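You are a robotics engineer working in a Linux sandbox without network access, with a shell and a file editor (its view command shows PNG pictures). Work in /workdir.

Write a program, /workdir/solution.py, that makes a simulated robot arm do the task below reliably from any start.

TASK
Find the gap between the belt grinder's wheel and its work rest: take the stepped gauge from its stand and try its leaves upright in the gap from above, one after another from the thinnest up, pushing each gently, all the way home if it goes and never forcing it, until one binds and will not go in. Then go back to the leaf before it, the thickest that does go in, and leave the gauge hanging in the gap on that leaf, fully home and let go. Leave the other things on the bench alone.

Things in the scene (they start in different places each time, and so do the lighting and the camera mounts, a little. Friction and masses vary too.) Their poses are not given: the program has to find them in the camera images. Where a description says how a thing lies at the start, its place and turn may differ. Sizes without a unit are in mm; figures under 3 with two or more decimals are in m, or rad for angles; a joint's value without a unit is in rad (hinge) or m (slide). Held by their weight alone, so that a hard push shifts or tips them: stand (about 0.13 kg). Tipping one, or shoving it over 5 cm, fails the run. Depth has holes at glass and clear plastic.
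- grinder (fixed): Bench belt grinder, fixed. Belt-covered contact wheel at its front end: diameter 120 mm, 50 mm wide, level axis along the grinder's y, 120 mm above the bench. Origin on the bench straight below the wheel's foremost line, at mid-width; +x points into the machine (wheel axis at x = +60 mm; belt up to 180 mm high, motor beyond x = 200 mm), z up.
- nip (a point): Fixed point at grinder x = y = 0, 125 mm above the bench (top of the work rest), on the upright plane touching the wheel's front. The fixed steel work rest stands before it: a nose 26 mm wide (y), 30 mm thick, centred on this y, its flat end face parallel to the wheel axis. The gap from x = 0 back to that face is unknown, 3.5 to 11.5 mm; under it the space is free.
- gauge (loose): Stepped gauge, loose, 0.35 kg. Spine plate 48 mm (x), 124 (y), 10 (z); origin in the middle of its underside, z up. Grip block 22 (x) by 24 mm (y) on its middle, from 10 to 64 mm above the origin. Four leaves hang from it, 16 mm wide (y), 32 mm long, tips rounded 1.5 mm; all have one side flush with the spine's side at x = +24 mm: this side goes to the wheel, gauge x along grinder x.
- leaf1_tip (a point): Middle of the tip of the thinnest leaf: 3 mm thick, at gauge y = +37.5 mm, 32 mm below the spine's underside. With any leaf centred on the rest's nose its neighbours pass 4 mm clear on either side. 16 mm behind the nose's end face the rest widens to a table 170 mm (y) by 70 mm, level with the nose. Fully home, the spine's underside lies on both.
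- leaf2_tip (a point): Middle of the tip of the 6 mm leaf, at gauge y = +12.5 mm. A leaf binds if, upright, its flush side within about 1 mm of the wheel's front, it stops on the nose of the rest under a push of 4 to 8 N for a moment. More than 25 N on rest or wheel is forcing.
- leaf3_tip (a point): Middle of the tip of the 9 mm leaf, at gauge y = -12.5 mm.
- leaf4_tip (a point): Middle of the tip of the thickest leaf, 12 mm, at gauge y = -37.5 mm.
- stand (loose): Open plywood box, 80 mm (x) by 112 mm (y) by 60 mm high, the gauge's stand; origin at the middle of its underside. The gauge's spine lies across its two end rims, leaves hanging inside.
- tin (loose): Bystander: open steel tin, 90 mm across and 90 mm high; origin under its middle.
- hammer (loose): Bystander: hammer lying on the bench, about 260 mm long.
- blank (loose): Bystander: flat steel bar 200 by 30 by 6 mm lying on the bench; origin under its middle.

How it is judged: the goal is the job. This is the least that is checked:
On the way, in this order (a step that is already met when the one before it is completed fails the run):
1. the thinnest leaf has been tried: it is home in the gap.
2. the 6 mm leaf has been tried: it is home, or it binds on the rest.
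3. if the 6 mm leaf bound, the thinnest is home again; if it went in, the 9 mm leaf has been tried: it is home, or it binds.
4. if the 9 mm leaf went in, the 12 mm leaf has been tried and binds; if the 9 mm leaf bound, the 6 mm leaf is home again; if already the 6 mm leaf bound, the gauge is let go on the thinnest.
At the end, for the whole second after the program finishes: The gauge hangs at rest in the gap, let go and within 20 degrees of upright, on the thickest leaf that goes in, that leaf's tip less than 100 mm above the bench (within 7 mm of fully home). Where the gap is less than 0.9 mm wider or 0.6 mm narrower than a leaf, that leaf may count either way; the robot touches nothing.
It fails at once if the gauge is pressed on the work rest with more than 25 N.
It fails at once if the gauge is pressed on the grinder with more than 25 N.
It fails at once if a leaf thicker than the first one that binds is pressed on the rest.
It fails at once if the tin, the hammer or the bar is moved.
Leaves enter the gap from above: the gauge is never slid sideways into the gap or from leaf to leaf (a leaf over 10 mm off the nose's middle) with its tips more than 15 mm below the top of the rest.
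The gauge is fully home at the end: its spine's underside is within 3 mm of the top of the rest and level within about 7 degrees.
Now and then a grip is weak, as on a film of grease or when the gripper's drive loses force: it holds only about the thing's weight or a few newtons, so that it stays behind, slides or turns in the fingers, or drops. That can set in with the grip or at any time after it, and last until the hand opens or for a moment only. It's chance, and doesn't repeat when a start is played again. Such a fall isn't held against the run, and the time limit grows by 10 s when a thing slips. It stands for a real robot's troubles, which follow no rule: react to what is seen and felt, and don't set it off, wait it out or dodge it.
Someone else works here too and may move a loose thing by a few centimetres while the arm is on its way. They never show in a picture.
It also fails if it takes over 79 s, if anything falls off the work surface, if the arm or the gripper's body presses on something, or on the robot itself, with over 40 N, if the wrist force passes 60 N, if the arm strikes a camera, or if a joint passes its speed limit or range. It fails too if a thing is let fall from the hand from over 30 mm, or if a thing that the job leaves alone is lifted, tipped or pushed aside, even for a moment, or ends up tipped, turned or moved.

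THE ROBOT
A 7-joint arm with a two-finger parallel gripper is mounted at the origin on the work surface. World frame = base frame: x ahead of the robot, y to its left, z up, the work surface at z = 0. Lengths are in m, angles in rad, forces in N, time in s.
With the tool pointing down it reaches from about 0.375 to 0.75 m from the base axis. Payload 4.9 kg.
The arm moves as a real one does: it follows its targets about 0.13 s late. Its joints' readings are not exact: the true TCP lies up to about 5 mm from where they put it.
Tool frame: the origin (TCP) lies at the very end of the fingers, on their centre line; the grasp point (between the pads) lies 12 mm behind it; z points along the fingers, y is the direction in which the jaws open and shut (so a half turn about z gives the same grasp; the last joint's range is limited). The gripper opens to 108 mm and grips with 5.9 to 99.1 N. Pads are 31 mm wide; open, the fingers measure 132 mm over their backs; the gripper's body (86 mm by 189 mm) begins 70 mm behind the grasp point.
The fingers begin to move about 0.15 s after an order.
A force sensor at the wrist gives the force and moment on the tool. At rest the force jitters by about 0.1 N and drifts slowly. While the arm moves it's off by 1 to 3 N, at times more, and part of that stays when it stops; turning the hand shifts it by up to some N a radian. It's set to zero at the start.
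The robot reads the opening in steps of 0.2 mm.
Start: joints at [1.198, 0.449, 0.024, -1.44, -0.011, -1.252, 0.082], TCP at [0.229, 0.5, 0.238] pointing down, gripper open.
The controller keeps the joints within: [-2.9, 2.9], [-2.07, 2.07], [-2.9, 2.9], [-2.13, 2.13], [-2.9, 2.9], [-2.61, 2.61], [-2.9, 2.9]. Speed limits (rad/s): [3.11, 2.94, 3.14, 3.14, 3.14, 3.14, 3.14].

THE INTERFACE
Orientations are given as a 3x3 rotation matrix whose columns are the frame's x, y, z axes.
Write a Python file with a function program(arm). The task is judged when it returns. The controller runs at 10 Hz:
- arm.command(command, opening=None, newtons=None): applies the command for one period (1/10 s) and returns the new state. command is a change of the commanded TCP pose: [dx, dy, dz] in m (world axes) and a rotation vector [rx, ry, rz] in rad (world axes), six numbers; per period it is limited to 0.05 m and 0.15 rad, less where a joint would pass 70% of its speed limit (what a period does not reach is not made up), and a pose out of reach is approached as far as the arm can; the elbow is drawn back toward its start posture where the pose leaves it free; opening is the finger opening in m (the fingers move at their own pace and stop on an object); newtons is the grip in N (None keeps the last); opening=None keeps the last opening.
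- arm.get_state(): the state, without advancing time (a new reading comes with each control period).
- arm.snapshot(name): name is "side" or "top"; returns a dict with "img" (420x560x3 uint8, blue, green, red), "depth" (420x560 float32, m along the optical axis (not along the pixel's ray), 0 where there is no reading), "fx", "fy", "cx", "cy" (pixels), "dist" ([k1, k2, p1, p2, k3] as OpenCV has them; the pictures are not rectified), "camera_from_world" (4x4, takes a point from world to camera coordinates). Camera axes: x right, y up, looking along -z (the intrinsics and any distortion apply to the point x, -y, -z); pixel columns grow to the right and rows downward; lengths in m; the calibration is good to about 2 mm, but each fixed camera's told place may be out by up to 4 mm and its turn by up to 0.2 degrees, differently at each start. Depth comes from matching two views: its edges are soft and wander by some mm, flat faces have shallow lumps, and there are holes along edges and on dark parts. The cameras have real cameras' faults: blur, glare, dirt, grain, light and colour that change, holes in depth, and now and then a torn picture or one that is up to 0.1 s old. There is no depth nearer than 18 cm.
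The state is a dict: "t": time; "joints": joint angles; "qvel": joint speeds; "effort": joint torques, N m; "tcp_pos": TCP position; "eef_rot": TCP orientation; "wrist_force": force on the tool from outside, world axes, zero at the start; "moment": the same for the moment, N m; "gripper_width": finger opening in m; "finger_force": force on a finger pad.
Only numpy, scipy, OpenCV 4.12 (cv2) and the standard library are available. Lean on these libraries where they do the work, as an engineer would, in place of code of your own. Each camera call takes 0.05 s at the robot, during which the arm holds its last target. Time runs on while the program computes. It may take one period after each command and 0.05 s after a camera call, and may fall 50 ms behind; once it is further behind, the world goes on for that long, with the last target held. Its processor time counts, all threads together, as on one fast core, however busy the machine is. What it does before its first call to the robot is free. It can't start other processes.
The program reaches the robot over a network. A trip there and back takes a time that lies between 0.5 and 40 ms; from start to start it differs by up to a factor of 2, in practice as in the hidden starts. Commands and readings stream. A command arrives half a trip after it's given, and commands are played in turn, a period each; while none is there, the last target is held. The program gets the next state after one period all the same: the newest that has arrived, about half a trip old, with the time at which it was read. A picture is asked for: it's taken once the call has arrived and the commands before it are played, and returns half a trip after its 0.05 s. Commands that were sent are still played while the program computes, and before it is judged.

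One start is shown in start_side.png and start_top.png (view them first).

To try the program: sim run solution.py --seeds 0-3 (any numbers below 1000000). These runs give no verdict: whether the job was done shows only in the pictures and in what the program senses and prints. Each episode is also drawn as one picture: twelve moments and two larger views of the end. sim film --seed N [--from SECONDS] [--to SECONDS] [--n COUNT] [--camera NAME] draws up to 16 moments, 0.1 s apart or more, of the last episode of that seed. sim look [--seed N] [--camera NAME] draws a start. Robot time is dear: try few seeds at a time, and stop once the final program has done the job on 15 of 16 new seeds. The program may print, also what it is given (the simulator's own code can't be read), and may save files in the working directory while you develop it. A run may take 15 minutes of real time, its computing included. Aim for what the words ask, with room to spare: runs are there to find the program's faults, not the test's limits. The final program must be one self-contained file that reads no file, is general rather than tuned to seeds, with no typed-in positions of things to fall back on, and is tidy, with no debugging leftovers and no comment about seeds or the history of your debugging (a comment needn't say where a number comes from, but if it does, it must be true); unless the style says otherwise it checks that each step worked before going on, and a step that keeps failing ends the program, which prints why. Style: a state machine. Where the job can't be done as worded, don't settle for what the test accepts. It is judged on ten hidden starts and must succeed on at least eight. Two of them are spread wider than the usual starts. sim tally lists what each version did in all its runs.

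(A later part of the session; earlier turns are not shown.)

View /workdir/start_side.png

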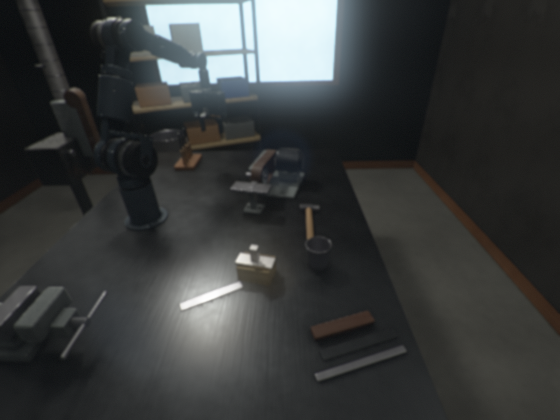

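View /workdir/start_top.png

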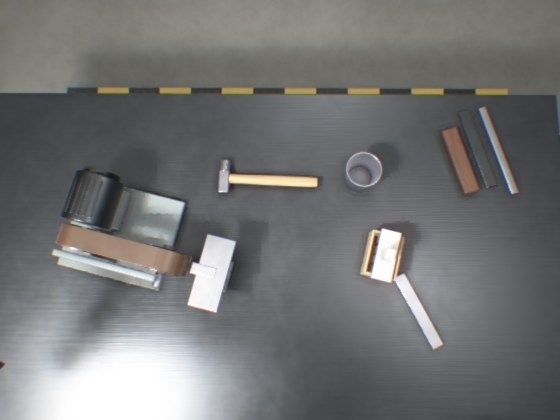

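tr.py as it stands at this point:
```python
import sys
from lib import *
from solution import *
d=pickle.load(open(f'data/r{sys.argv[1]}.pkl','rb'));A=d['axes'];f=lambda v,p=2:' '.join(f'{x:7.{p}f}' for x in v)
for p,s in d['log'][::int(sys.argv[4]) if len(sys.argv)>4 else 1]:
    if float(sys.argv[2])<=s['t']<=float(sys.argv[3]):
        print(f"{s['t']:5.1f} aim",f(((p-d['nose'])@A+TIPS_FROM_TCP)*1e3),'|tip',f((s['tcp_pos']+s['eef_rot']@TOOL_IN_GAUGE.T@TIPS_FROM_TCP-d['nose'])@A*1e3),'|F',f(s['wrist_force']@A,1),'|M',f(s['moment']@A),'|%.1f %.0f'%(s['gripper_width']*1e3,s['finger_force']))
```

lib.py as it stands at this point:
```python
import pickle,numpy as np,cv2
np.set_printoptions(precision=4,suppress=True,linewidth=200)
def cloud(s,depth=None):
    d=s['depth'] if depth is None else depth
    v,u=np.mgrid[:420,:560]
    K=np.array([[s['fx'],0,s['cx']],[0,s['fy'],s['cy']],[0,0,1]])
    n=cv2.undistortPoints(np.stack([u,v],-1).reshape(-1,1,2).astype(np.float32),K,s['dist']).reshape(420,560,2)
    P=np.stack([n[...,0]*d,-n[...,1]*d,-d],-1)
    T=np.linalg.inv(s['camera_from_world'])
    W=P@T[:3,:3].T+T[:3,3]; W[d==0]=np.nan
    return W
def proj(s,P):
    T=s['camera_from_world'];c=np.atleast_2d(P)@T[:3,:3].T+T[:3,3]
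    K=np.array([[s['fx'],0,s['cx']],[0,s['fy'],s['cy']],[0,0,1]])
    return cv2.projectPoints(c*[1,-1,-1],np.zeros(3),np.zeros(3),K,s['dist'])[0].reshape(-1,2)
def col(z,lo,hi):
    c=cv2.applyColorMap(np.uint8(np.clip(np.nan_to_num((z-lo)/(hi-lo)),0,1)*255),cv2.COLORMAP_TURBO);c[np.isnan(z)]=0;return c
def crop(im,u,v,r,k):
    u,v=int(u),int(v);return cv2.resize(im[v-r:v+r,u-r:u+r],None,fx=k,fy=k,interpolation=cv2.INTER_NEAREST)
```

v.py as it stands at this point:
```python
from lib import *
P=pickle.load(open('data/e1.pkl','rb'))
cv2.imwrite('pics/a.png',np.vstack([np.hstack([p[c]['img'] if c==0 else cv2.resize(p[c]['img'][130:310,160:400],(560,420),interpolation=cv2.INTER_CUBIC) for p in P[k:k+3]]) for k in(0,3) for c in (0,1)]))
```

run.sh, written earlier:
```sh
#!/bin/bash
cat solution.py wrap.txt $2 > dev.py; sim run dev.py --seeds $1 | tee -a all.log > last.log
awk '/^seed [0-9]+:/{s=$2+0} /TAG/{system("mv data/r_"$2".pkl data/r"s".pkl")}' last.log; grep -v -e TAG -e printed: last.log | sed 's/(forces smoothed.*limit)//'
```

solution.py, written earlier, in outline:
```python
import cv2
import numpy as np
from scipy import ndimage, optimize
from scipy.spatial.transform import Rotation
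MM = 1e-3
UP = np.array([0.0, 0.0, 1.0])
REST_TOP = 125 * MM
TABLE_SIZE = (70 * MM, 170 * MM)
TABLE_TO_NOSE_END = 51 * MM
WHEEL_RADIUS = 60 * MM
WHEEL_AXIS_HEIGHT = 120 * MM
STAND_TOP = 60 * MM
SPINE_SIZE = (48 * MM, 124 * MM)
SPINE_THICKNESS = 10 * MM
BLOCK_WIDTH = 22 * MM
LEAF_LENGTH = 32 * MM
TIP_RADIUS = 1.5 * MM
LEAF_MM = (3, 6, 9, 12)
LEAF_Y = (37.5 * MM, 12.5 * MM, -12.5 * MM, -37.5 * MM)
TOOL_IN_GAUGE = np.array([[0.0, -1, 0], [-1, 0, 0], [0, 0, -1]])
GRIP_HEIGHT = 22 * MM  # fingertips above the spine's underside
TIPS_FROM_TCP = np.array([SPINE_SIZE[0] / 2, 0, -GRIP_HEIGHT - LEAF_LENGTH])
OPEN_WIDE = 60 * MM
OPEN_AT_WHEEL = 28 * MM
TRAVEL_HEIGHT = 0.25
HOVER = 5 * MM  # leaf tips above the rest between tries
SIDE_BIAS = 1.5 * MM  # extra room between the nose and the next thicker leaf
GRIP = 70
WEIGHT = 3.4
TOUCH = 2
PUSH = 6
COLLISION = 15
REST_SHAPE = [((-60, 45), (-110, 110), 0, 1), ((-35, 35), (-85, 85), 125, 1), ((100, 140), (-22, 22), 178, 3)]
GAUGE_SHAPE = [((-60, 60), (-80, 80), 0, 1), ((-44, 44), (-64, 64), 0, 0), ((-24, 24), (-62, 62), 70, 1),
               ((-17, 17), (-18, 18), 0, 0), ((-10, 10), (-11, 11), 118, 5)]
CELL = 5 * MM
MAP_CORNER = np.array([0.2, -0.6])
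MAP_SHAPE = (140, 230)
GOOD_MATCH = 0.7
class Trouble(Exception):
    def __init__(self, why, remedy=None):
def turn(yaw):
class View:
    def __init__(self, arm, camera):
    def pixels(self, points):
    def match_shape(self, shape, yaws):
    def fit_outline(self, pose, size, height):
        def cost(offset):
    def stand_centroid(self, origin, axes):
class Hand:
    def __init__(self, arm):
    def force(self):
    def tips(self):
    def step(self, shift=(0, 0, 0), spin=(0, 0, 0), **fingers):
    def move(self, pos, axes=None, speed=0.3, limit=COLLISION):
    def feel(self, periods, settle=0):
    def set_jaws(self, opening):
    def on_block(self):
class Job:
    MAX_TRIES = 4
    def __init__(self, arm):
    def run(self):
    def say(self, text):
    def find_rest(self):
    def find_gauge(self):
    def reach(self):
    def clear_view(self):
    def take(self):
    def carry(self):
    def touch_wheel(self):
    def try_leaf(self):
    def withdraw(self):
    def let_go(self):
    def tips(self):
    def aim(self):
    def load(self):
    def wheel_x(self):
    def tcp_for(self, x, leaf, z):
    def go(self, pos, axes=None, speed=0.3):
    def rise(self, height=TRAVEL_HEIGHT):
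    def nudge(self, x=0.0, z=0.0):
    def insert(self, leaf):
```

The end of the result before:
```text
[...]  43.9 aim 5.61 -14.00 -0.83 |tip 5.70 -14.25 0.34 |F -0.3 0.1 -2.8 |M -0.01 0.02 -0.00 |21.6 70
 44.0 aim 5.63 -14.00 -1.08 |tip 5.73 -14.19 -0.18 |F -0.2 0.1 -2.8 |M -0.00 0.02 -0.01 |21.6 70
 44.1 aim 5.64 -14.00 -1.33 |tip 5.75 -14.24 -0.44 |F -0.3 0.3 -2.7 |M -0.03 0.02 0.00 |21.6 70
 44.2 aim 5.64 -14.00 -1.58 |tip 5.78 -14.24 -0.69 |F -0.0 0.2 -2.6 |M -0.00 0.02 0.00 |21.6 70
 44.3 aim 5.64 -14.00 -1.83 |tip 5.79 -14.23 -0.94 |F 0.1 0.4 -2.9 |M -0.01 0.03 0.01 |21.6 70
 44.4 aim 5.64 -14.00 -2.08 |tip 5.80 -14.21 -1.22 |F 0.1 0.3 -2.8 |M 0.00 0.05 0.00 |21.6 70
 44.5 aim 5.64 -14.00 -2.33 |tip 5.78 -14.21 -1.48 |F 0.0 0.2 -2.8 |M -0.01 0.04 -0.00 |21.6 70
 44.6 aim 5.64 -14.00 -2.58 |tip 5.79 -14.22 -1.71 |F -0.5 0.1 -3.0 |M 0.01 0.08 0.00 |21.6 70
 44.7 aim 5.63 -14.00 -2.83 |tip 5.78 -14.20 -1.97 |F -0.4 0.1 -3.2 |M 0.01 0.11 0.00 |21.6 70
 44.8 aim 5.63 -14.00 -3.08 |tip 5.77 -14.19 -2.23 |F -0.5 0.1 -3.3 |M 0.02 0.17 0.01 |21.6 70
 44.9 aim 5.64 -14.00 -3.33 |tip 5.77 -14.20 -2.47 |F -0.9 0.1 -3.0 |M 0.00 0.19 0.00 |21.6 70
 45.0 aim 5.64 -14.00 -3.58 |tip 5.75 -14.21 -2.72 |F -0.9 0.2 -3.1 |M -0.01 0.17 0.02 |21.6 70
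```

```bash
cd /workdir; cat > probe.txt <<'E'

_J=Job
class Job(_J):
    def pic(s):
        s.hand.feel(1,2)
        for n in('side','side','side','top'): s.arm.snapshot(n)
    def touch(s,d,n=60):
        d=np.array(d,float);s.hanging_force=s.hand.feel(2,2)[0]
        for _ in range(n):
            s.hand.step(s.axes@d*.4*MM)
            if s.load@d<-1.5:break
        else: print('DBG no touch')
        t=s.tips;s.hand.step(-s.axes@d*1.2*MM);return t
    def carry(s):
        r=_J.carry(s);s.pic();return r
    def withdraw(s):
        r=_J.withdraw(s);s.pic();return r
    def let_go(s):
        _J.withdraw(s);s.go(s.tcp_for(s.wheel_x-.4*MM,0,s.rest_z+HOVER));s.hand.feel(2);s.go(s.hand.pos-15*MM*UP,speed=.006)
        w=s.touch([1,0,0])[0];n=s.touch([-1,0,0])[0]
        s.go(s.hand.pos+15*MM*UP);s.go(s.tcp_for(n-3.5*MM,0,s.rest_z+HOVER)-s.axes[:,1]*27*MM);s.hand.feel(2);s.go(s.hand.pos-11*MM*UP,speed=.005)
        y=s.touch([0,1,0])[1]
        print('DBG TRUTH gap %.2f wheel %.2f est %.2f ex %.2f  y err (+ = thick side nearer) %.2f'%((w-n)/MM+3,w/MM,s.wheel_x/MM,n/MM-3,-58.5-y/MM), 'dyaw',Rotation.from_matrix(s.axes@s.stand_axes.T).as_rotvec()[2])
E
./run.sh 2-7 probe.txt
```

```text
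seed 2: ran (68.28 s, 1.04 s of it while the program computed)
  peaks : {'wrist_N': 7.26, 'joint_speed': 0.3}
    DBG shift [0.325 0.059 0.454]
    DBG load [-0.142 -0.031 -2.942] [-0.007  0.001 -0.   ]
    DBG wheel [  8.922 -39.062   4.889] 7.858074580913067
    DBG depth 31.68922574963201 [  7.686 -39.273 -31.691] 7.858074580913067 [-1.914  0.661  8.943]
     27.1 s  the 3 mm leaf is home
    DBG depth 32.05373735426023 [  7.631 -14.257 -31.729] 7.915465013039281 [-1.54   0.787  8.274]
     36.8 s  the 6 mm leaf is home
    DBG depth 0.22265552614894601 [ 7.896 10.712  0.044] 7.908429020341841 [-0.004  0.819  7.934]
     41.4 s  the 9 mm leaf binds
    DBG depth 32.01842095201354 [  7.643 -14.256 -31.742] 7.908429020341841 [-1.822  0.933  9.501]
     50.2 s  the 6 mm leaf is home
    DBG no touch
    DBG TRUTH gap 2.97 wheel 7.88 est 7.91 ex 4.91  y err (+ = thick side nearer) -15.74 dyaw 0.05146335523623426
    END 66.3083
seed 3: ran (79.77 s, 1.02 s of it while the program computed)
  peaks : {'wrist_N': 6.89, 'joint_speed': 0.32}
    DBG shift [-1.316 -1.744  0.103]
    DBG load [ 0.081 -0.014 -2.851] [0.009 0.009 0.001]
    DBG wheel [ 17.277 -39.176   4.888] 16.213638494211786
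    DBG depth 31.66778675008039 [ 15.975 -39.338 -31.672] 16.213638494211786 [-1.101  0.367  8.674]
     28.8 s  the 3 mm leaf is home
    DBG depth 32.043746102142556 [ 15.957 -14.285 -31.712] 16.274475717391997 [-1.383  0.72   8.684]
     38.6 s  the 6 mm leaf is home
    DBG depth 32.10213962282038 [ 16.121  10.658 -31.807] 16.267146805235512 [-0.47   0.37   7.677]
     48.4 s  the 9 mm leaf is home
    DBG depth 0.4909423627225684 [16.319 35.639 -0.31 ] 16.249648172726733 [0.182 1.033 7.884]
     52.9 s  the 12 mm leaf binds
    DBG depth 32.01337329669809 [ 16.135  10.71  -31.809] 16.249648172726733 [-1.092  0.75   8.915]
     61.7 s  the 9 mm leaf is home
    DBG no touch
    DBG TRUTH gap 3.00 wheel 16.20 est 16.25 ex 13.20  y err (+ = thick side nearer) -15.67 dyaw -0.19974705708927215
    END 77.7833
seed 4: ran (69.74 s, 0.86 s of it while the program computed)
  peaks : {'wrist_N': 6.39, 'joint_speed': 0.32}
    DBG shift [-1.108  0.491 -0.507]
    DBG load [-0.291  0.44  -3.132] [ 0.044  0.017 -0.008]
    DBG wheel [ 14.131 -39.158   4.88 ] 13.06919349824212
    DBG depth 31.59368759983519 [ 12.857 -39.348 -31.576] 13.06919349824212 [-1.836  0.1    8.696]
     28.7 s  the 3 mm leaf is home
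    DBG depth 32.02430366487642 [ 12.676 -14.313 -31.6  ] 13.147465739328151 [-1.582  0.992  8.664]
     38.5 s  the 6 mm leaf is home
    DBG depth 0.36782145176246506 [13.092 10.66   0.061] 13.14305851422301 [-0.821  1.189  9.03 ]
     43.0 s  the 9 mm leaf binds
    DBG depth 32.0111253293616 [ 12.642 -14.311 -31.61 ] 13.14305851422301 [-1.543  1.044  8.656]
     51.9 s  the 6 mm leaf is home
    DBG no touch
    DBG TRUTH gap 2.92 wheel 13.12 est 13.14 ex 10.20  y err (+ = thick side nearer) -15.71 dyaw -0.4702084023158256
    END 67.8833
seed 5: ran (79.35 s, 1.01 s of it while the program computed)
  peaks : {'wrist_N': 6.84, 'joint_speed': 0.3}
    DBG shift [1.48  1.062 0.559]
    DBG load [ 0.269 -0.189 -3.892] [-0.003 -0.009 -0.015]
    DBG wheel [ 15.268 -39.103   4.886] 14.205269715858163
    DBG depth 31.331162057173497 [ 14.182 -39.286 -31.335] 14.205269715858163 [-1.871  1.499  9.272]
     28.2 s  the 3 mm leaf is home
    DBG depth 32.02707109509066 [ 14.043 -14.31  -31.352] 14.326838285658596 [-1.426  1.596  9.119]
     37.9 s  the 6 mm leaf is home
    DBG depth 32.090087265511556 [ 14.184  10.707 -31.445] 14.32375998664611 [-1.424  1.152  8.816]
     47.6 s  the 9 mm leaf is home
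    DBG depth 0.8124370222658828 [14.589 35.631 -0.285] 14.307158210890783 [2.348 0.216 8.719]
     52.5 s  the 12 mm leaf binds
    DBG depth 32.01448502864075 [ 14.171  10.741 -31.453] 14.307158210890783 [-1.467  1.91   9.285]
     61.4 s  the 9 mm leaf is home
    DBG no touch
    DBG TRUTH gap 2.91 wheel 14.35 est 14.31 ex 11.44  y err (+ = thick side nearer) -15.78 dyaw 0.36603216122422944
    END 77.4667
seed 6: ran (54.98 s, 0.85 s of it while the program computed)
  peaks : {'wrist_N': 9.81, 'joint_speed': 0.35}
    DBG shift [-1.815  0.991 -0.232]
    DBG load [ 0.154  0.039 -3.178] [0.016 0.004 0.002]
    DBG wheel [ 11.048 -39.246   4.925] 9.97786134530515
    DBG depth 28.840739877165024 [  9.655 -39.973 -28.847] 9.97786134530515 [-1.663  2.012 12.467]
     27.4 s  the 3 mm leaf is home
    DBG depth 2.365100939879572 [ 10.394 -14.312   0.796] 10.48953639881467 [-1.497  1.096  8.265]
     32.8 s  the 6 mm leaf binds
    DBG depth 31.818824233574016 [  9.587 -39.505 -28.654] 10.48953639881467 [-0.11   1.192  8.227]
     41.5 s  the 3 mm leaf is home
    DBG TRUTH gap 3.05 wheel 10.14 est 10.52 ex 7.09  y err (+ = thick side nearer) 0.06 dyaw -0.7257834839544893
    END 53.1167
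seed 7: ran (77.78 s, 0.9 s of it while the program computed)
  peaks : {'wrist_N': 9.17, 'joint_speed': 0.29}
    DBG shift [-0.056  0.412  0.204]
    DBG load [-0.287  0.18  -3.908] [ 0.018  0.01  -0.003]
    DBG wheel [ 16.014 -39.048   4.875] 14.95327004486987
    DBG depth 31.213299475870233 [ 14.92  -39.275 -31.209] 14.95327004486987 [-1.776  0.809  9.344]
     28.3 s  the 3 mm leaf is home
    DBG depth 32.037485399277784 [ 15.05  -14.26  -31.233] 15.09674030400923 [-1.86   0.856  9.485]
     38.0 s  the 6 mm leaf is home
    DBG depth 8.140984930836481 [15.399 10.863 -7.41 ] 15.092673782845427 [ 1.108 -0.284  4.54 ]
     50.8 s  the 9 mm leaf binds
    DBG depth 32.009087631411944 [ 15.058 -14.263 -31.229] 15.092673782845427 [-2.469  1.055  9.948]
     59.8 s  the 6 mm leaf is home
    DBG no touch
    DBG TRUTH gap 2.97 wheel 15.12 est 15.09 ex 12.15  y err (+ = thick side nearer) -15.70 dyaw 0.2688338452797259
    END 75.875
seed 2 drawn, picture: /workdir/pics/film_16_2.png
seed 3 drawn, picture: /workdir/pics/film_16_3.png
seed 4 drawn, picture: /workdir/pics/film_16_4.png
seed 5 drawn, picture: /workdir/pics/film_16_5.png
seed 6 drawn, picture: /workdir/pics/film_16_6.png
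seed 7 drawn, picture: /workdir/pics/film_16_7.png
6 run
```

```bash
cd /workdir; python3 tr.py 6 7.5 15 2| tr -s ' '; python3 tr.py 6 25.5 28 | tr -s ' ';python3 tr.py 6 31.5 33 2| tr -s ' '; python3 tr.py 6 40 42 2| tr -s ' '; echo; python3 tr.py 7 41 51.5 4 | tr -s ' '
cat > v.py <<'E'
from lib import *
from solution import *
rows=[]
for i in range(2,8):
    d=pickle.load(open(f'data/r{i}.pkl','rb'));T=np.array([s['t'] for p,s in d['log']]);A=d['axes'];row=[]
    P=d['pics'][12:]
    for k in (0,4):
        st=d['log'][np.searchsorted(T,P[k][1])-1][1];s=P[k][2];o=st['tcp_pos']-[0,0,.022]
        u=proj(s,o)[0];im=np.mean([p[2]['img'] for p in P[k:k+3]],0);c=crop(im,*u,26,5)
        W=np.vstack([cloud(p[2]).reshape(-1,3) for p in P[k:k+3]]);L=(W-o)@A*1e3;L=L[(abs(L)<[110,85,85]).all(1)]
        pl=np.zeros((260,260,3),np.uint8);cs=col(L[:,:1],-100,60)[:,0]
        for l,cc in zip(L,cs):cv2.circle(pl,(int(130-l[1]*1.5),int(130-l[2]*1.5)),1,cc.tolist(),-1)
        t=P[k+3][2]
        row+=[np.uint8(c*255/c.max()),pl,crop(t['img'],*proj(t,o)[0],65,2)]
    rows.append(np.hstack(row))
cv2.imwrite('pics/a.png',np.vstack(rows))
E
python3 v.py
```

View /workdir/pics/a.png

```text
 7.6 aim -407.70 -92.31 -97.00 |tip -413.51 -76.45 -96.49 |F -0.4 -0.1 -0.0 |M -0.03 0.03 0.01 |60.0 0
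 7.8 aim -407.70 -92.31 -97.00 |tip -413.45 -76.28 -97.13 |F -0.0 -0.2 0.2 |M -0.02 0.01 -0.00 |60.0 0
 8.0 aim -407.70 -92.31 -97.00 |tip -413.53 -76.47 -96.66 |F 0.1 -0.1 0.2 |M -0.03 0.01 -0.01 |60.0 0
 8.2 aim -407.70 -92.31 -97.00 |tip -413.52 -76.50 -96.56 |F -0.0 0.1 0.4 |M -0.03 0.03 -0.00 |60.0 0
 8.4 aim -407.70 -92.31 -97.00 |tip -413.52 -76.52 -96.53 |F -0.1 -0.0 0.2 |M -0.03 0.02 -0.02 |60.0 0
 8.6 aim -407.70 -92.31 -97.00 |tip -413.51 -76.51 -96.53 |F 0.1 -0.1 0.4 |M -0.02 0.01 0.01 |59.8 0
 8.8 aim -407.70 -92.31 -97.00 |tip -413.53 -76.51 -96.52 |F 0.0 0.1 0.4 |M -0.00 0.01 -0.01 |38.1 0
 9.0 aim -407.70 -92.31 -97.00 |tip -413.54 -76.54 -96.52 |F 0.3 -0.2 0.3 |M -0.07 0.05 -0.01 |21.6 70
 9.2 aim -407.70 -92.31 -95.24 |tip -413.54 -76.52 -96.51 |F -0.0 -0.2 -0.6 |M -0.10 0.10 0.01 |21.9 37
 9.4 aim -407.70 -92.31 -86.76 |tip -413.04 -75.50 -93.79 |F -0.1 -0.6 -4.0 |M 0.03 0.01 0.02 |21.9 37
 9.6 aim -407.70 -92.31 -85.00 |tip -413.58 -76.66 -85.63 |F -0.2 -0.2 -2.1 |M -0.02 0.05 0.00 |21.9 37
 9.8 aim -407.70 -92.31 -85.00 |tip -413.53 -76.65 -84.46 |F -0.0 0.1 -3.1 |M -0.01 0.03 -0.00 |21.9 37
 10.0 aim -407.70 -92.31 -85.00 |tip -413.64 -76.90 -84.50 |F 0.1 -0.1 -3.0 |M -0.03 0.04 -0.01 |21.9 37
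 10.2 aim -407.70 -92.31 -85.00 |tip -413.56 -76.63 -84.48 |F 0.1 -0.0 -2.7 |M -0.02 0.03 0.01 |21.9 37
 10.4 aim -407.70 -92.31 -85.00 |tip -413.50 -76.46 -84.50 |F -0.0 0.3 -2.8 |M -0.01 0.05 -0.01 |21.9 37
 10.6 aim -407.70 -92.31 -82.67 |tip -413.47 -76.39 -84.49 |F -0.0 0.1 -3.0 |M -0.01 0.04 0.00 |21.9 37
 10.8 aim -407.70 -92.31 -65.15 |tip -413.11 -75.44 -79.81 |F -0.4 -0.2 -4.2 |M -0.00 0.03 -0.00 |21.9 37
 11.0 aim -407.70 -92.31 -35.68 |tip -413.45 -76.35 -58.87 |F 0.3 0.9 -2.6 |M -0.00 0.03 -0.02 |21.9 37
 11.2 aim -407.70 -92.31 -3.61 |tip -413.62 -76.79 -28.15 |F -0.5 -1.2 -2.1 |M -0.02 0.04 0.01 |21.9 37
 11.4 aim -407.70 -92.31 20.87 |tip -413.72 -77.01 2.92 |F 0.9 0.7 -2.8 |M -0.01 0.04 0.01 |21.9 37
 11.6 aim -407.70 -92.31 30.00 |tip -413.69 -76.97 24.19 |F 0.1 -0.1 -1.3 |M -0.01 0.02 0.02 |21.9 37
 11.8 aim -397.70 -91.01 30.00 |tip -412.80 -76.54 30.05 |F -1.3 -0.4 -2.3 |M -0.04 0.18 0.00 |21.9 37
 12.0 aim -368.67 -87.22 30.00 |tip -398.37 -74.58 29.86 |F -1.6 0.6 -2.3 |M -0.03 0.12 -0.01 |21.9 37
 12.2 aim -323.46 -81.32 30.00 |tip -365.16 -71.73 30.24 |F -0.2 -0.2 -2.1 |M -0.03 0.12 -0.02 |21.9 37
 12.4 aim -266.50 -73.89 30.00 |tip -316.45 -67.42 30.49 |F -0.5 1.3 -2.4 |M -0.04 0.09 -0.01 |21.9 37
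 12.6 aim -203.35 -65.65 30.00 |tip -256.87 -62.19 30.75 |F -3.5 -2.2 -2.1 |M -0.00 0.07 -0.01 |21.9 37
 12.8 aim -140.20 -57.42 30.00 |tip -192.37 -56.49 30.88 |F -0.0 3.4 -2.2 |M -0.02 0.02 0.01 |21.9 37
 13.0 aim -83.24 -49.99 30.00 |tip -129.32 -50.82 30.93 |F -0.5 -0.9 -4.5 |M -0.01 -0.02 0.02 |21.9 37
 13.2 aim -38.03 -44.09 30.00 |tip -73.91 -45.41 31.03 |F 0.8 -0.9 -4.1 |M 0.02 -0.04 0.01 |21.9 37
 13.4 aim -9.00 -40.30 30.00 |tip -31.55 -41.69 31.25 |F -0.1 2.0 -3.6 |M 0.01 -0.09 -0.00 |21.9 37
 13.6 aim 1.00 -39.00 30.00 |tip -5.95 -39.14 31.06 |F 1.2 0.1 -3.7 |M 0.01 -0.08 0.02 |21.9 37
 13.8 aim 1.00 -39.00 30.00 |tip 1.00 -38.82 30.82 |F -0.1 -0.2 -2.5 |M 0.00 0.01 0.01 |21.9 37
 14.4 aim 1.00 -39.00 30.00 |tip 1.04 -39.25 30.57 |F -0.5 0.1 -2.9 |M 0.00 0.03 0.01 |21.9 37
 14.6 aim 1.00 -39.00 30.00 |tip 1.36 -39.36 30.47 |F -0.4 -0.1 -2.9 |M 0.01 0.03 0.01 |21.9 37
 14.8 aim 1.00 -39.00 29.20 |tip 1.21 -39.11 30.00 |F -0.3 0.2 -2.9 |M 0.00 0.02 0.02 |21.9 37
 15.0 aim 1.00 -39.00 27.60 |tip 1.09 -38.93 29.11 |F -0.4 0.2 -2.6 |M -0.00 0.02 0.00 |21.9 37
 25.6 aim 9.57 -39.00 -21.70 |tip 9.77 -39.16 -19.95 |F -2.7 -0.1 -2.4 |M -0.01 0.67 0.10 |21.9 37
 25.7 aim 9.54 -39.00 -22.50 |tip 9.78 -39.14 -20.74 |F -2.6 -0.2 -2.4 |M -0.01 0.67 0.11 |21.9 37
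 25.8 aim 9.51 -39.00 -23.30 |tip 9.78 -39.13 -21.55 |F -2.4 -0.4 -2.3 |M -0.01 0.63 0.10 |21.9 37
 25.9 aim 9.49 -39.00 -24.10 |tip 9.76 -39.15 -22.33 |F -2.7 -0.3 -2.3 |M -0.01 0.63 0.09 |21.9 37
 26.0 aim 9.46 -39.00 -24.90 |tip 9.72 -39.15 -23.14 |F -2.8 -0.1 -2.3 |M -0.01 0.63 0.10 |21.9 37
 26.1 aim 9.43 -39.00 -25.70 |tip 9.68 -39.13 -23.94 |F -2.7 0.3 -2.5 |M 0.00 0.58 0.07 |21.6 70
 26.2 aim 9.39 -39.00 -26.50 |tip 9.68 -39.12 -24.75 |F -2.6 -0.2 -2.9 |M 0.02 0.60 0.10 |21.6 70
 26.3 aim 9.37 -39.00 -27.30 |tip 9.67 -39.13 -25.54 |F -2.6 -0.1 -2.5 |M 0.02 0.58 0.10 |21.6 70
 26.4 aim 9.34 -39.00 -28.10 |tip 9.67 -39.13 -26.34 |F -2.2 0.1 -2.7 |M 0.01 0.55 0.09 |21.6 70
 26.5 aim 9.33 -39.00 -28.90 |tip 9.64 -39.16 -27.14 |F -2.4 0.1 -2.5 |M 0.01 0.52 0.08 |21.6 70
 26.6 aim 9.31 -39.00 -29.70 |tip 9.62 -39.15 -27.93 |F -2.1 -0.4 -2.4 |M 0.01 0.48 0.07 |21.6 70
 26.7 aim 9.30 -39.00 -30.50 |tip 9.63 -39.29 -28.54 |F -2.0 1.0 3.7 |M -0.02 0.55 0.08 |21.6 70
 26.8 aim 9.30 -39.00 -30.49 |tip 9.64 -39.73 -28.77 |F -2.0 1.6 8.7 |M -0.09 0.59 0.10 |21.6 70
 26.9 aim 9.30 -39.00 -30.38 |tip 9.64 -39.95 -28.84 |F -2.4 1.7 9.6 |M -0.08 0.62 0.10 |21.6 70
 27.0 aim 9.28 -39.00 -30.25 |tip 9.66 -39.97 -28.85 |F -2.4 1.9 9.7 |M -0.09 0.61 0.11 |21.6 70
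 27.1 aim 9.26 -39.00 -30.12 |tip 9.66 -39.98 -28.84 |F -2.2 1.8 9.7 |M -0.07 0.61 0.10 |21.6 70
 27.2 aim 9.25 -39.00 -29.98 |tip 9.63 -39.98 -28.85 |F -2.0 1.9 9.6 |M -0.06 0.60 0.11 |21.6 70
 27.3 aim 9.24 -39.00 -29.85 |tip 9.65 -39.98 -28.84 |F -2.1 2.0 9.6 |M -0.05 0.56 0.10 |21.6 70
 27.4 aim 9.24 -39.00 -29.72 |tip 9.65 -39.97 -28.85 |F -2.1 2.0 9.6 |M -0.05 0.54 0.10 |21.6 70
 27.5 aim 9.24 -39.00 -28.80 |tip 9.64 -39.97 -28.85 |F -1.9 1.6 9.2 |M -0.14 0.51 0.10 |21.6 70
 27.6 aim 9.24 -39.00 -26.11 |tip 9.64 -39.95 -28.81 |F -1.6 -0.7 5.9 |M -0.60 0.42 0.10 |21.6 70
 27.7 aim 9.24 -39.00 -21.92 |tip 9.46 -39.00 -28.15 |F -0.2 -0.6 -3.4 |M 0.01 -0.00 0.01 |21.6 70
 27.8 aim 9.24 -39.00 -16.64 |tip 9.19 -38.10 -25.34 |F -1.3 0.1 -3.1 |M 0.03 0.05 -0.02 |21.6 70
 27.9 aim 9.24 -39.00 -10.79 |tip 9.70 -38.48 -20.11 |F -2.0 -0.0 -3.7 |M -0.05 0.41 0.08 |21.6 70
 28.0 aim 9.24 -39.00 -4.93 |tip 9.75 -38.61 -14.16 |F -2.9 0.3 -2.5 |M -0.00 0.32 0.06 |21.6 70
 31.6 aim 10.29 -14.00 1.10 |tip 10.46 -14.16 2.00 |F -0.5 0.5 -3.0 |M 0.01 0.05 -0.00 |21.6 70
 31.8 aim 10.31 -14.00 0.60 |tip 10.40 -14.14 1.49 |F -0.6 0.5 -2.7 |M 0.01 0.13 0.01 |21.6 70
 31.9 aim 10.36 -14.00 0.10 |tip 10.36 -14.20 1.09 |F -1.1 0.8 -0.7 |M 0.10 0.21 0.03 |21.6 70
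 32.1 aim 10.38 -14.00 -0.01 |tip 10.40 -14.28 0.90 |F -1.5 0.9 2.8 |M 0.23 0.32 0.09 |21.6 70
 32.4 aim 10.38 -14.00 -0.00 |tip 10.40 -14.32 0.80 |F -2.0 1.1 5.5 |M 0.30 0.41 0.12 |21.6 70
 32.5 aim 10.36 -14.00 0.09 |tip 10.38 -14.32 0.79 |F -2.2 1.1 5.6 |M 0.28 0.38 0.11 |21.6 70
 32.8 aim 10.35 -14.00 0.18 |tip 10.39 -14.31 0.80 |F -1.8 0.9 5.6 |M 0.24 0.33 0.11 |21.6 70
 33.0 aim 10.35 -14.00 6.16 |tip 10.39 -14.14 0.91 |F -0.5 -0.7 -0.3 |M -0.20 0.17 0.08 |21.6 70
 40.1 aim 9.33 -39.00 -27.35 |tip 9.70 -39.23 -25.57 |F -3.6 -0.4 -2.1 |M 0.03 0.83 0.13 |21.6 70
 40.3 aim 9.18 -39.00 -28.40 |tip 9.68 -39.17 -27.17 |F -3.0 0.4 -1.9 |M 0.02 0.73 0.10 |21.6 70
 40.5 aim 9.06 -39.00 -28.90 |tip 9.68 -39.07 -28.02 |F -2.6 -0.0 -2.5 |M 0.02 0.65 0.10 |21.6 70
 40.7 aim 8.99 -39.00 -29.40 |tip 9.67 -39.12 -28.38 |F -2.2 0.8 -0.2 |M 0.05 0.54 0.09 |21.6 70
 40.9 aim 8.95 -39.00 -29.50 |tip 9.63 -39.45 -28.54 |F -1.2 1.0 2.7 |M -0.04 0.33 0.07 |21.6 70
 41.1 aim 8.95 -39.00 -29.50 |tip 9.60 -39.52 -28.62 |F -0.4 1.1 4.5 |M -0.11 0.13 0.04 |21.6 70
 41.3 aim 8.95 -39.00 -29.42 |tip 9.60 -39.52 -28.65 |F -0.3 1.2 5.5 |M -0.13 0.05 0.06 |21.6 70
 41.5 aim 8.95 -39.00 -29.33 |tip 9.59 -39.50 -28.65 |F -0.1 1.1 5.3 |M -0.15 0.03 0.06 |21.6 70
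 41.7 aim 8.95 -39.00 -25.73 |tip 9.56 -39.49 -28.65 |F 0.3 -0.1 4.5 |M -0.43 -0.06 0.07 |21.6 70
 41.9 aim 8.95 -39.00 -16.31 |tip 8.90 -37.88 -25.24 |F 1.0 0.2 -4.0 |M 0.00 -0.22 -0.01 |21.6 70

 41.1 aim 14.97 11.00 2.57 |tip 15.20 10.81 4.35 |F -0.7 -0.2 -3.6 |M -0.00 0.03 -0.00 |21.6 70
 41.5 aim 14.91 11.00 0.47 |tip 15.12 10.88 1.39 |F -0.4 0.3 -3.7 |M 0.01 0.02 -0.00 |21.6 70
 41.9 aim 14.87 11.00 -0.53 |tip 15.10 10.85 0.37 |F -0.3 0.2 -3.8 |M -0.00 0.02 0.00 |21.6 70
 42.3 aim 14.80 11.00 -1.53 |tip 15.37 10.80 -0.58 |F 0.5 0.2 -3.2 |M -0.01 -0.29 0.01 |21.6 70
 42.7 aim 14.75 11.00 -2.53 |tip 15.41 10.82 -1.59 |F 2.6 0.2 -3.3 |M -0.00 -0.83 0.06 |21.6 70
 43.1 aim 15.03 11.00 -4.08 |tip 15.37 10.81 -2.60 |F 3.2 0.3 -2.6 |M -0.02 -1.03 0.09 |21.6 70
 43.5 aim 15.37 11.00 -4.44 |tip 15.38 10.82 -3.75 |F 2.6 0.3 -1.7 |M -0.01 -0.89 0.17 |21.6 70
 43.9 aim 15.56 11.00 -4.76 |tip 15.43 10.87 -4.14 |F 1.5 0.2 -1.6 |M -0.03 -0.53 0.18 |21.6 70
 44.3 aim 15.58 11.00 -5.06 |tip 15.44 10.86 -4.46 |F 0.2 0.1 -1.1 |M -0.02 -0.21 0.20 |21.6 70
 44.7 aim 15.58 11.00 -5.30 |tip 15.48 10.85 -4.72 |F -0.8 0.2 -0.9 |M 0.00 0.12 0.23 |21.6 70
 45.1 aim 15.58 11.00 -5.54 |tip 15.52 10.85 -4.96 |F -1.9 0.3 -0.5 |M -0.01 0.41 0.21 |21.6 70
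 45.5 aim 15.53 11.00 -5.75 |tip 15.55 10.87 -5.19 |F -2.8 0.1 -0.8 |M -0.01 0.65 0.21 |21.6 70
 45.9 aim 15.36 11.00 -5.97 |tip 15.56 10.89 -5.40 |F -3.0 0.0 -0.2 |M -0.00 0.72 0.23 |21.6 70
 46.3 aim 15.19 11.00 -6.16 |tip 15.52 10.86 -5.58 |F -2.8 0.3 -0.4 |M 0.01 0.65 0.23 |21.6 70
 46.7 aim 15.08 11.00 -6.37 |tip 15.51 10.85 -5.76 |F -2.3 0.1 -0.4 |M 0.02 0.47 0.23 |21.6 70
 47.1 aim 15.06 11.00 -6.57 |tip 15.49 10.85 -5.97 |F -1.4 0.4 -0.2 |M 0.03 0.24 0.27 |21.6 70
 47.5 aim 15.06 11.00 -6.76 |tip 15.48 10.82 -6.17 |F -0.5 0.4 -0.1 |M 0.07 -0.00 0.28 |21.6 70
 47.9 aim 15.06 11.00 -6.94 |tip 15.43 10.83 -6.36 |F -0.0 0.1 0.0 |M 0.03 -0.14 0.28 |21.6 70
 48.3 aim 15.06 11.00 -7.11 |tip 15.43 10.81 -6.51 |F 0.6 0.3 0.1 |M 0.02 -0.29 0.30 |21.6 70
 48.7 aim 15.06 11.00 -7.27 |tip 15.41 10.81 -6.67 |F 1.3 -0.0 0.2 |M 0.00 -0.43 0.31 |21.6 70
 49.1 aim 15.10 11.00 -7.42 |tip 15.39 10.82 -6.85 |F 1.5 0.1 0.3 |M -0.02 -0.51 0.31 |21.6 70
 49.5 aim 15.16 11.00 -7.57 |tip 15.39 10.84 -7.01 |F 1.4 -0.2 0.4 |M -0.06 -0.53 0.32 |21.6 70
 49.9 aim 15.22 11.00 -7.70 |tip 15.41 10.84 -7.16 |F 1.5 -0.4 0.3 |M -0.10 -0.47 0.32 |21.6 70
 50.3 aim 15.24 11.00 -7.83 |tip 15.39 10.85 -7.28 |F 0.8 -0.4 1.0 |M -0.09 -0.39 0.33 |21.6 70
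 50.7 aim 15.24 11.00 -7.93 |tip 15.39 10.85 -7.37 |F 0.7 -0.3 1.1 |M -0.08 -0.30 0.32 |21.6 70
 51.1 aim 15.24 11.00 3.76 |tip 15.37 11.70 -5.20 |F 4.9 -0.9 -7.6 |M -0.11 -1.32 0.26 |21.6 70
```

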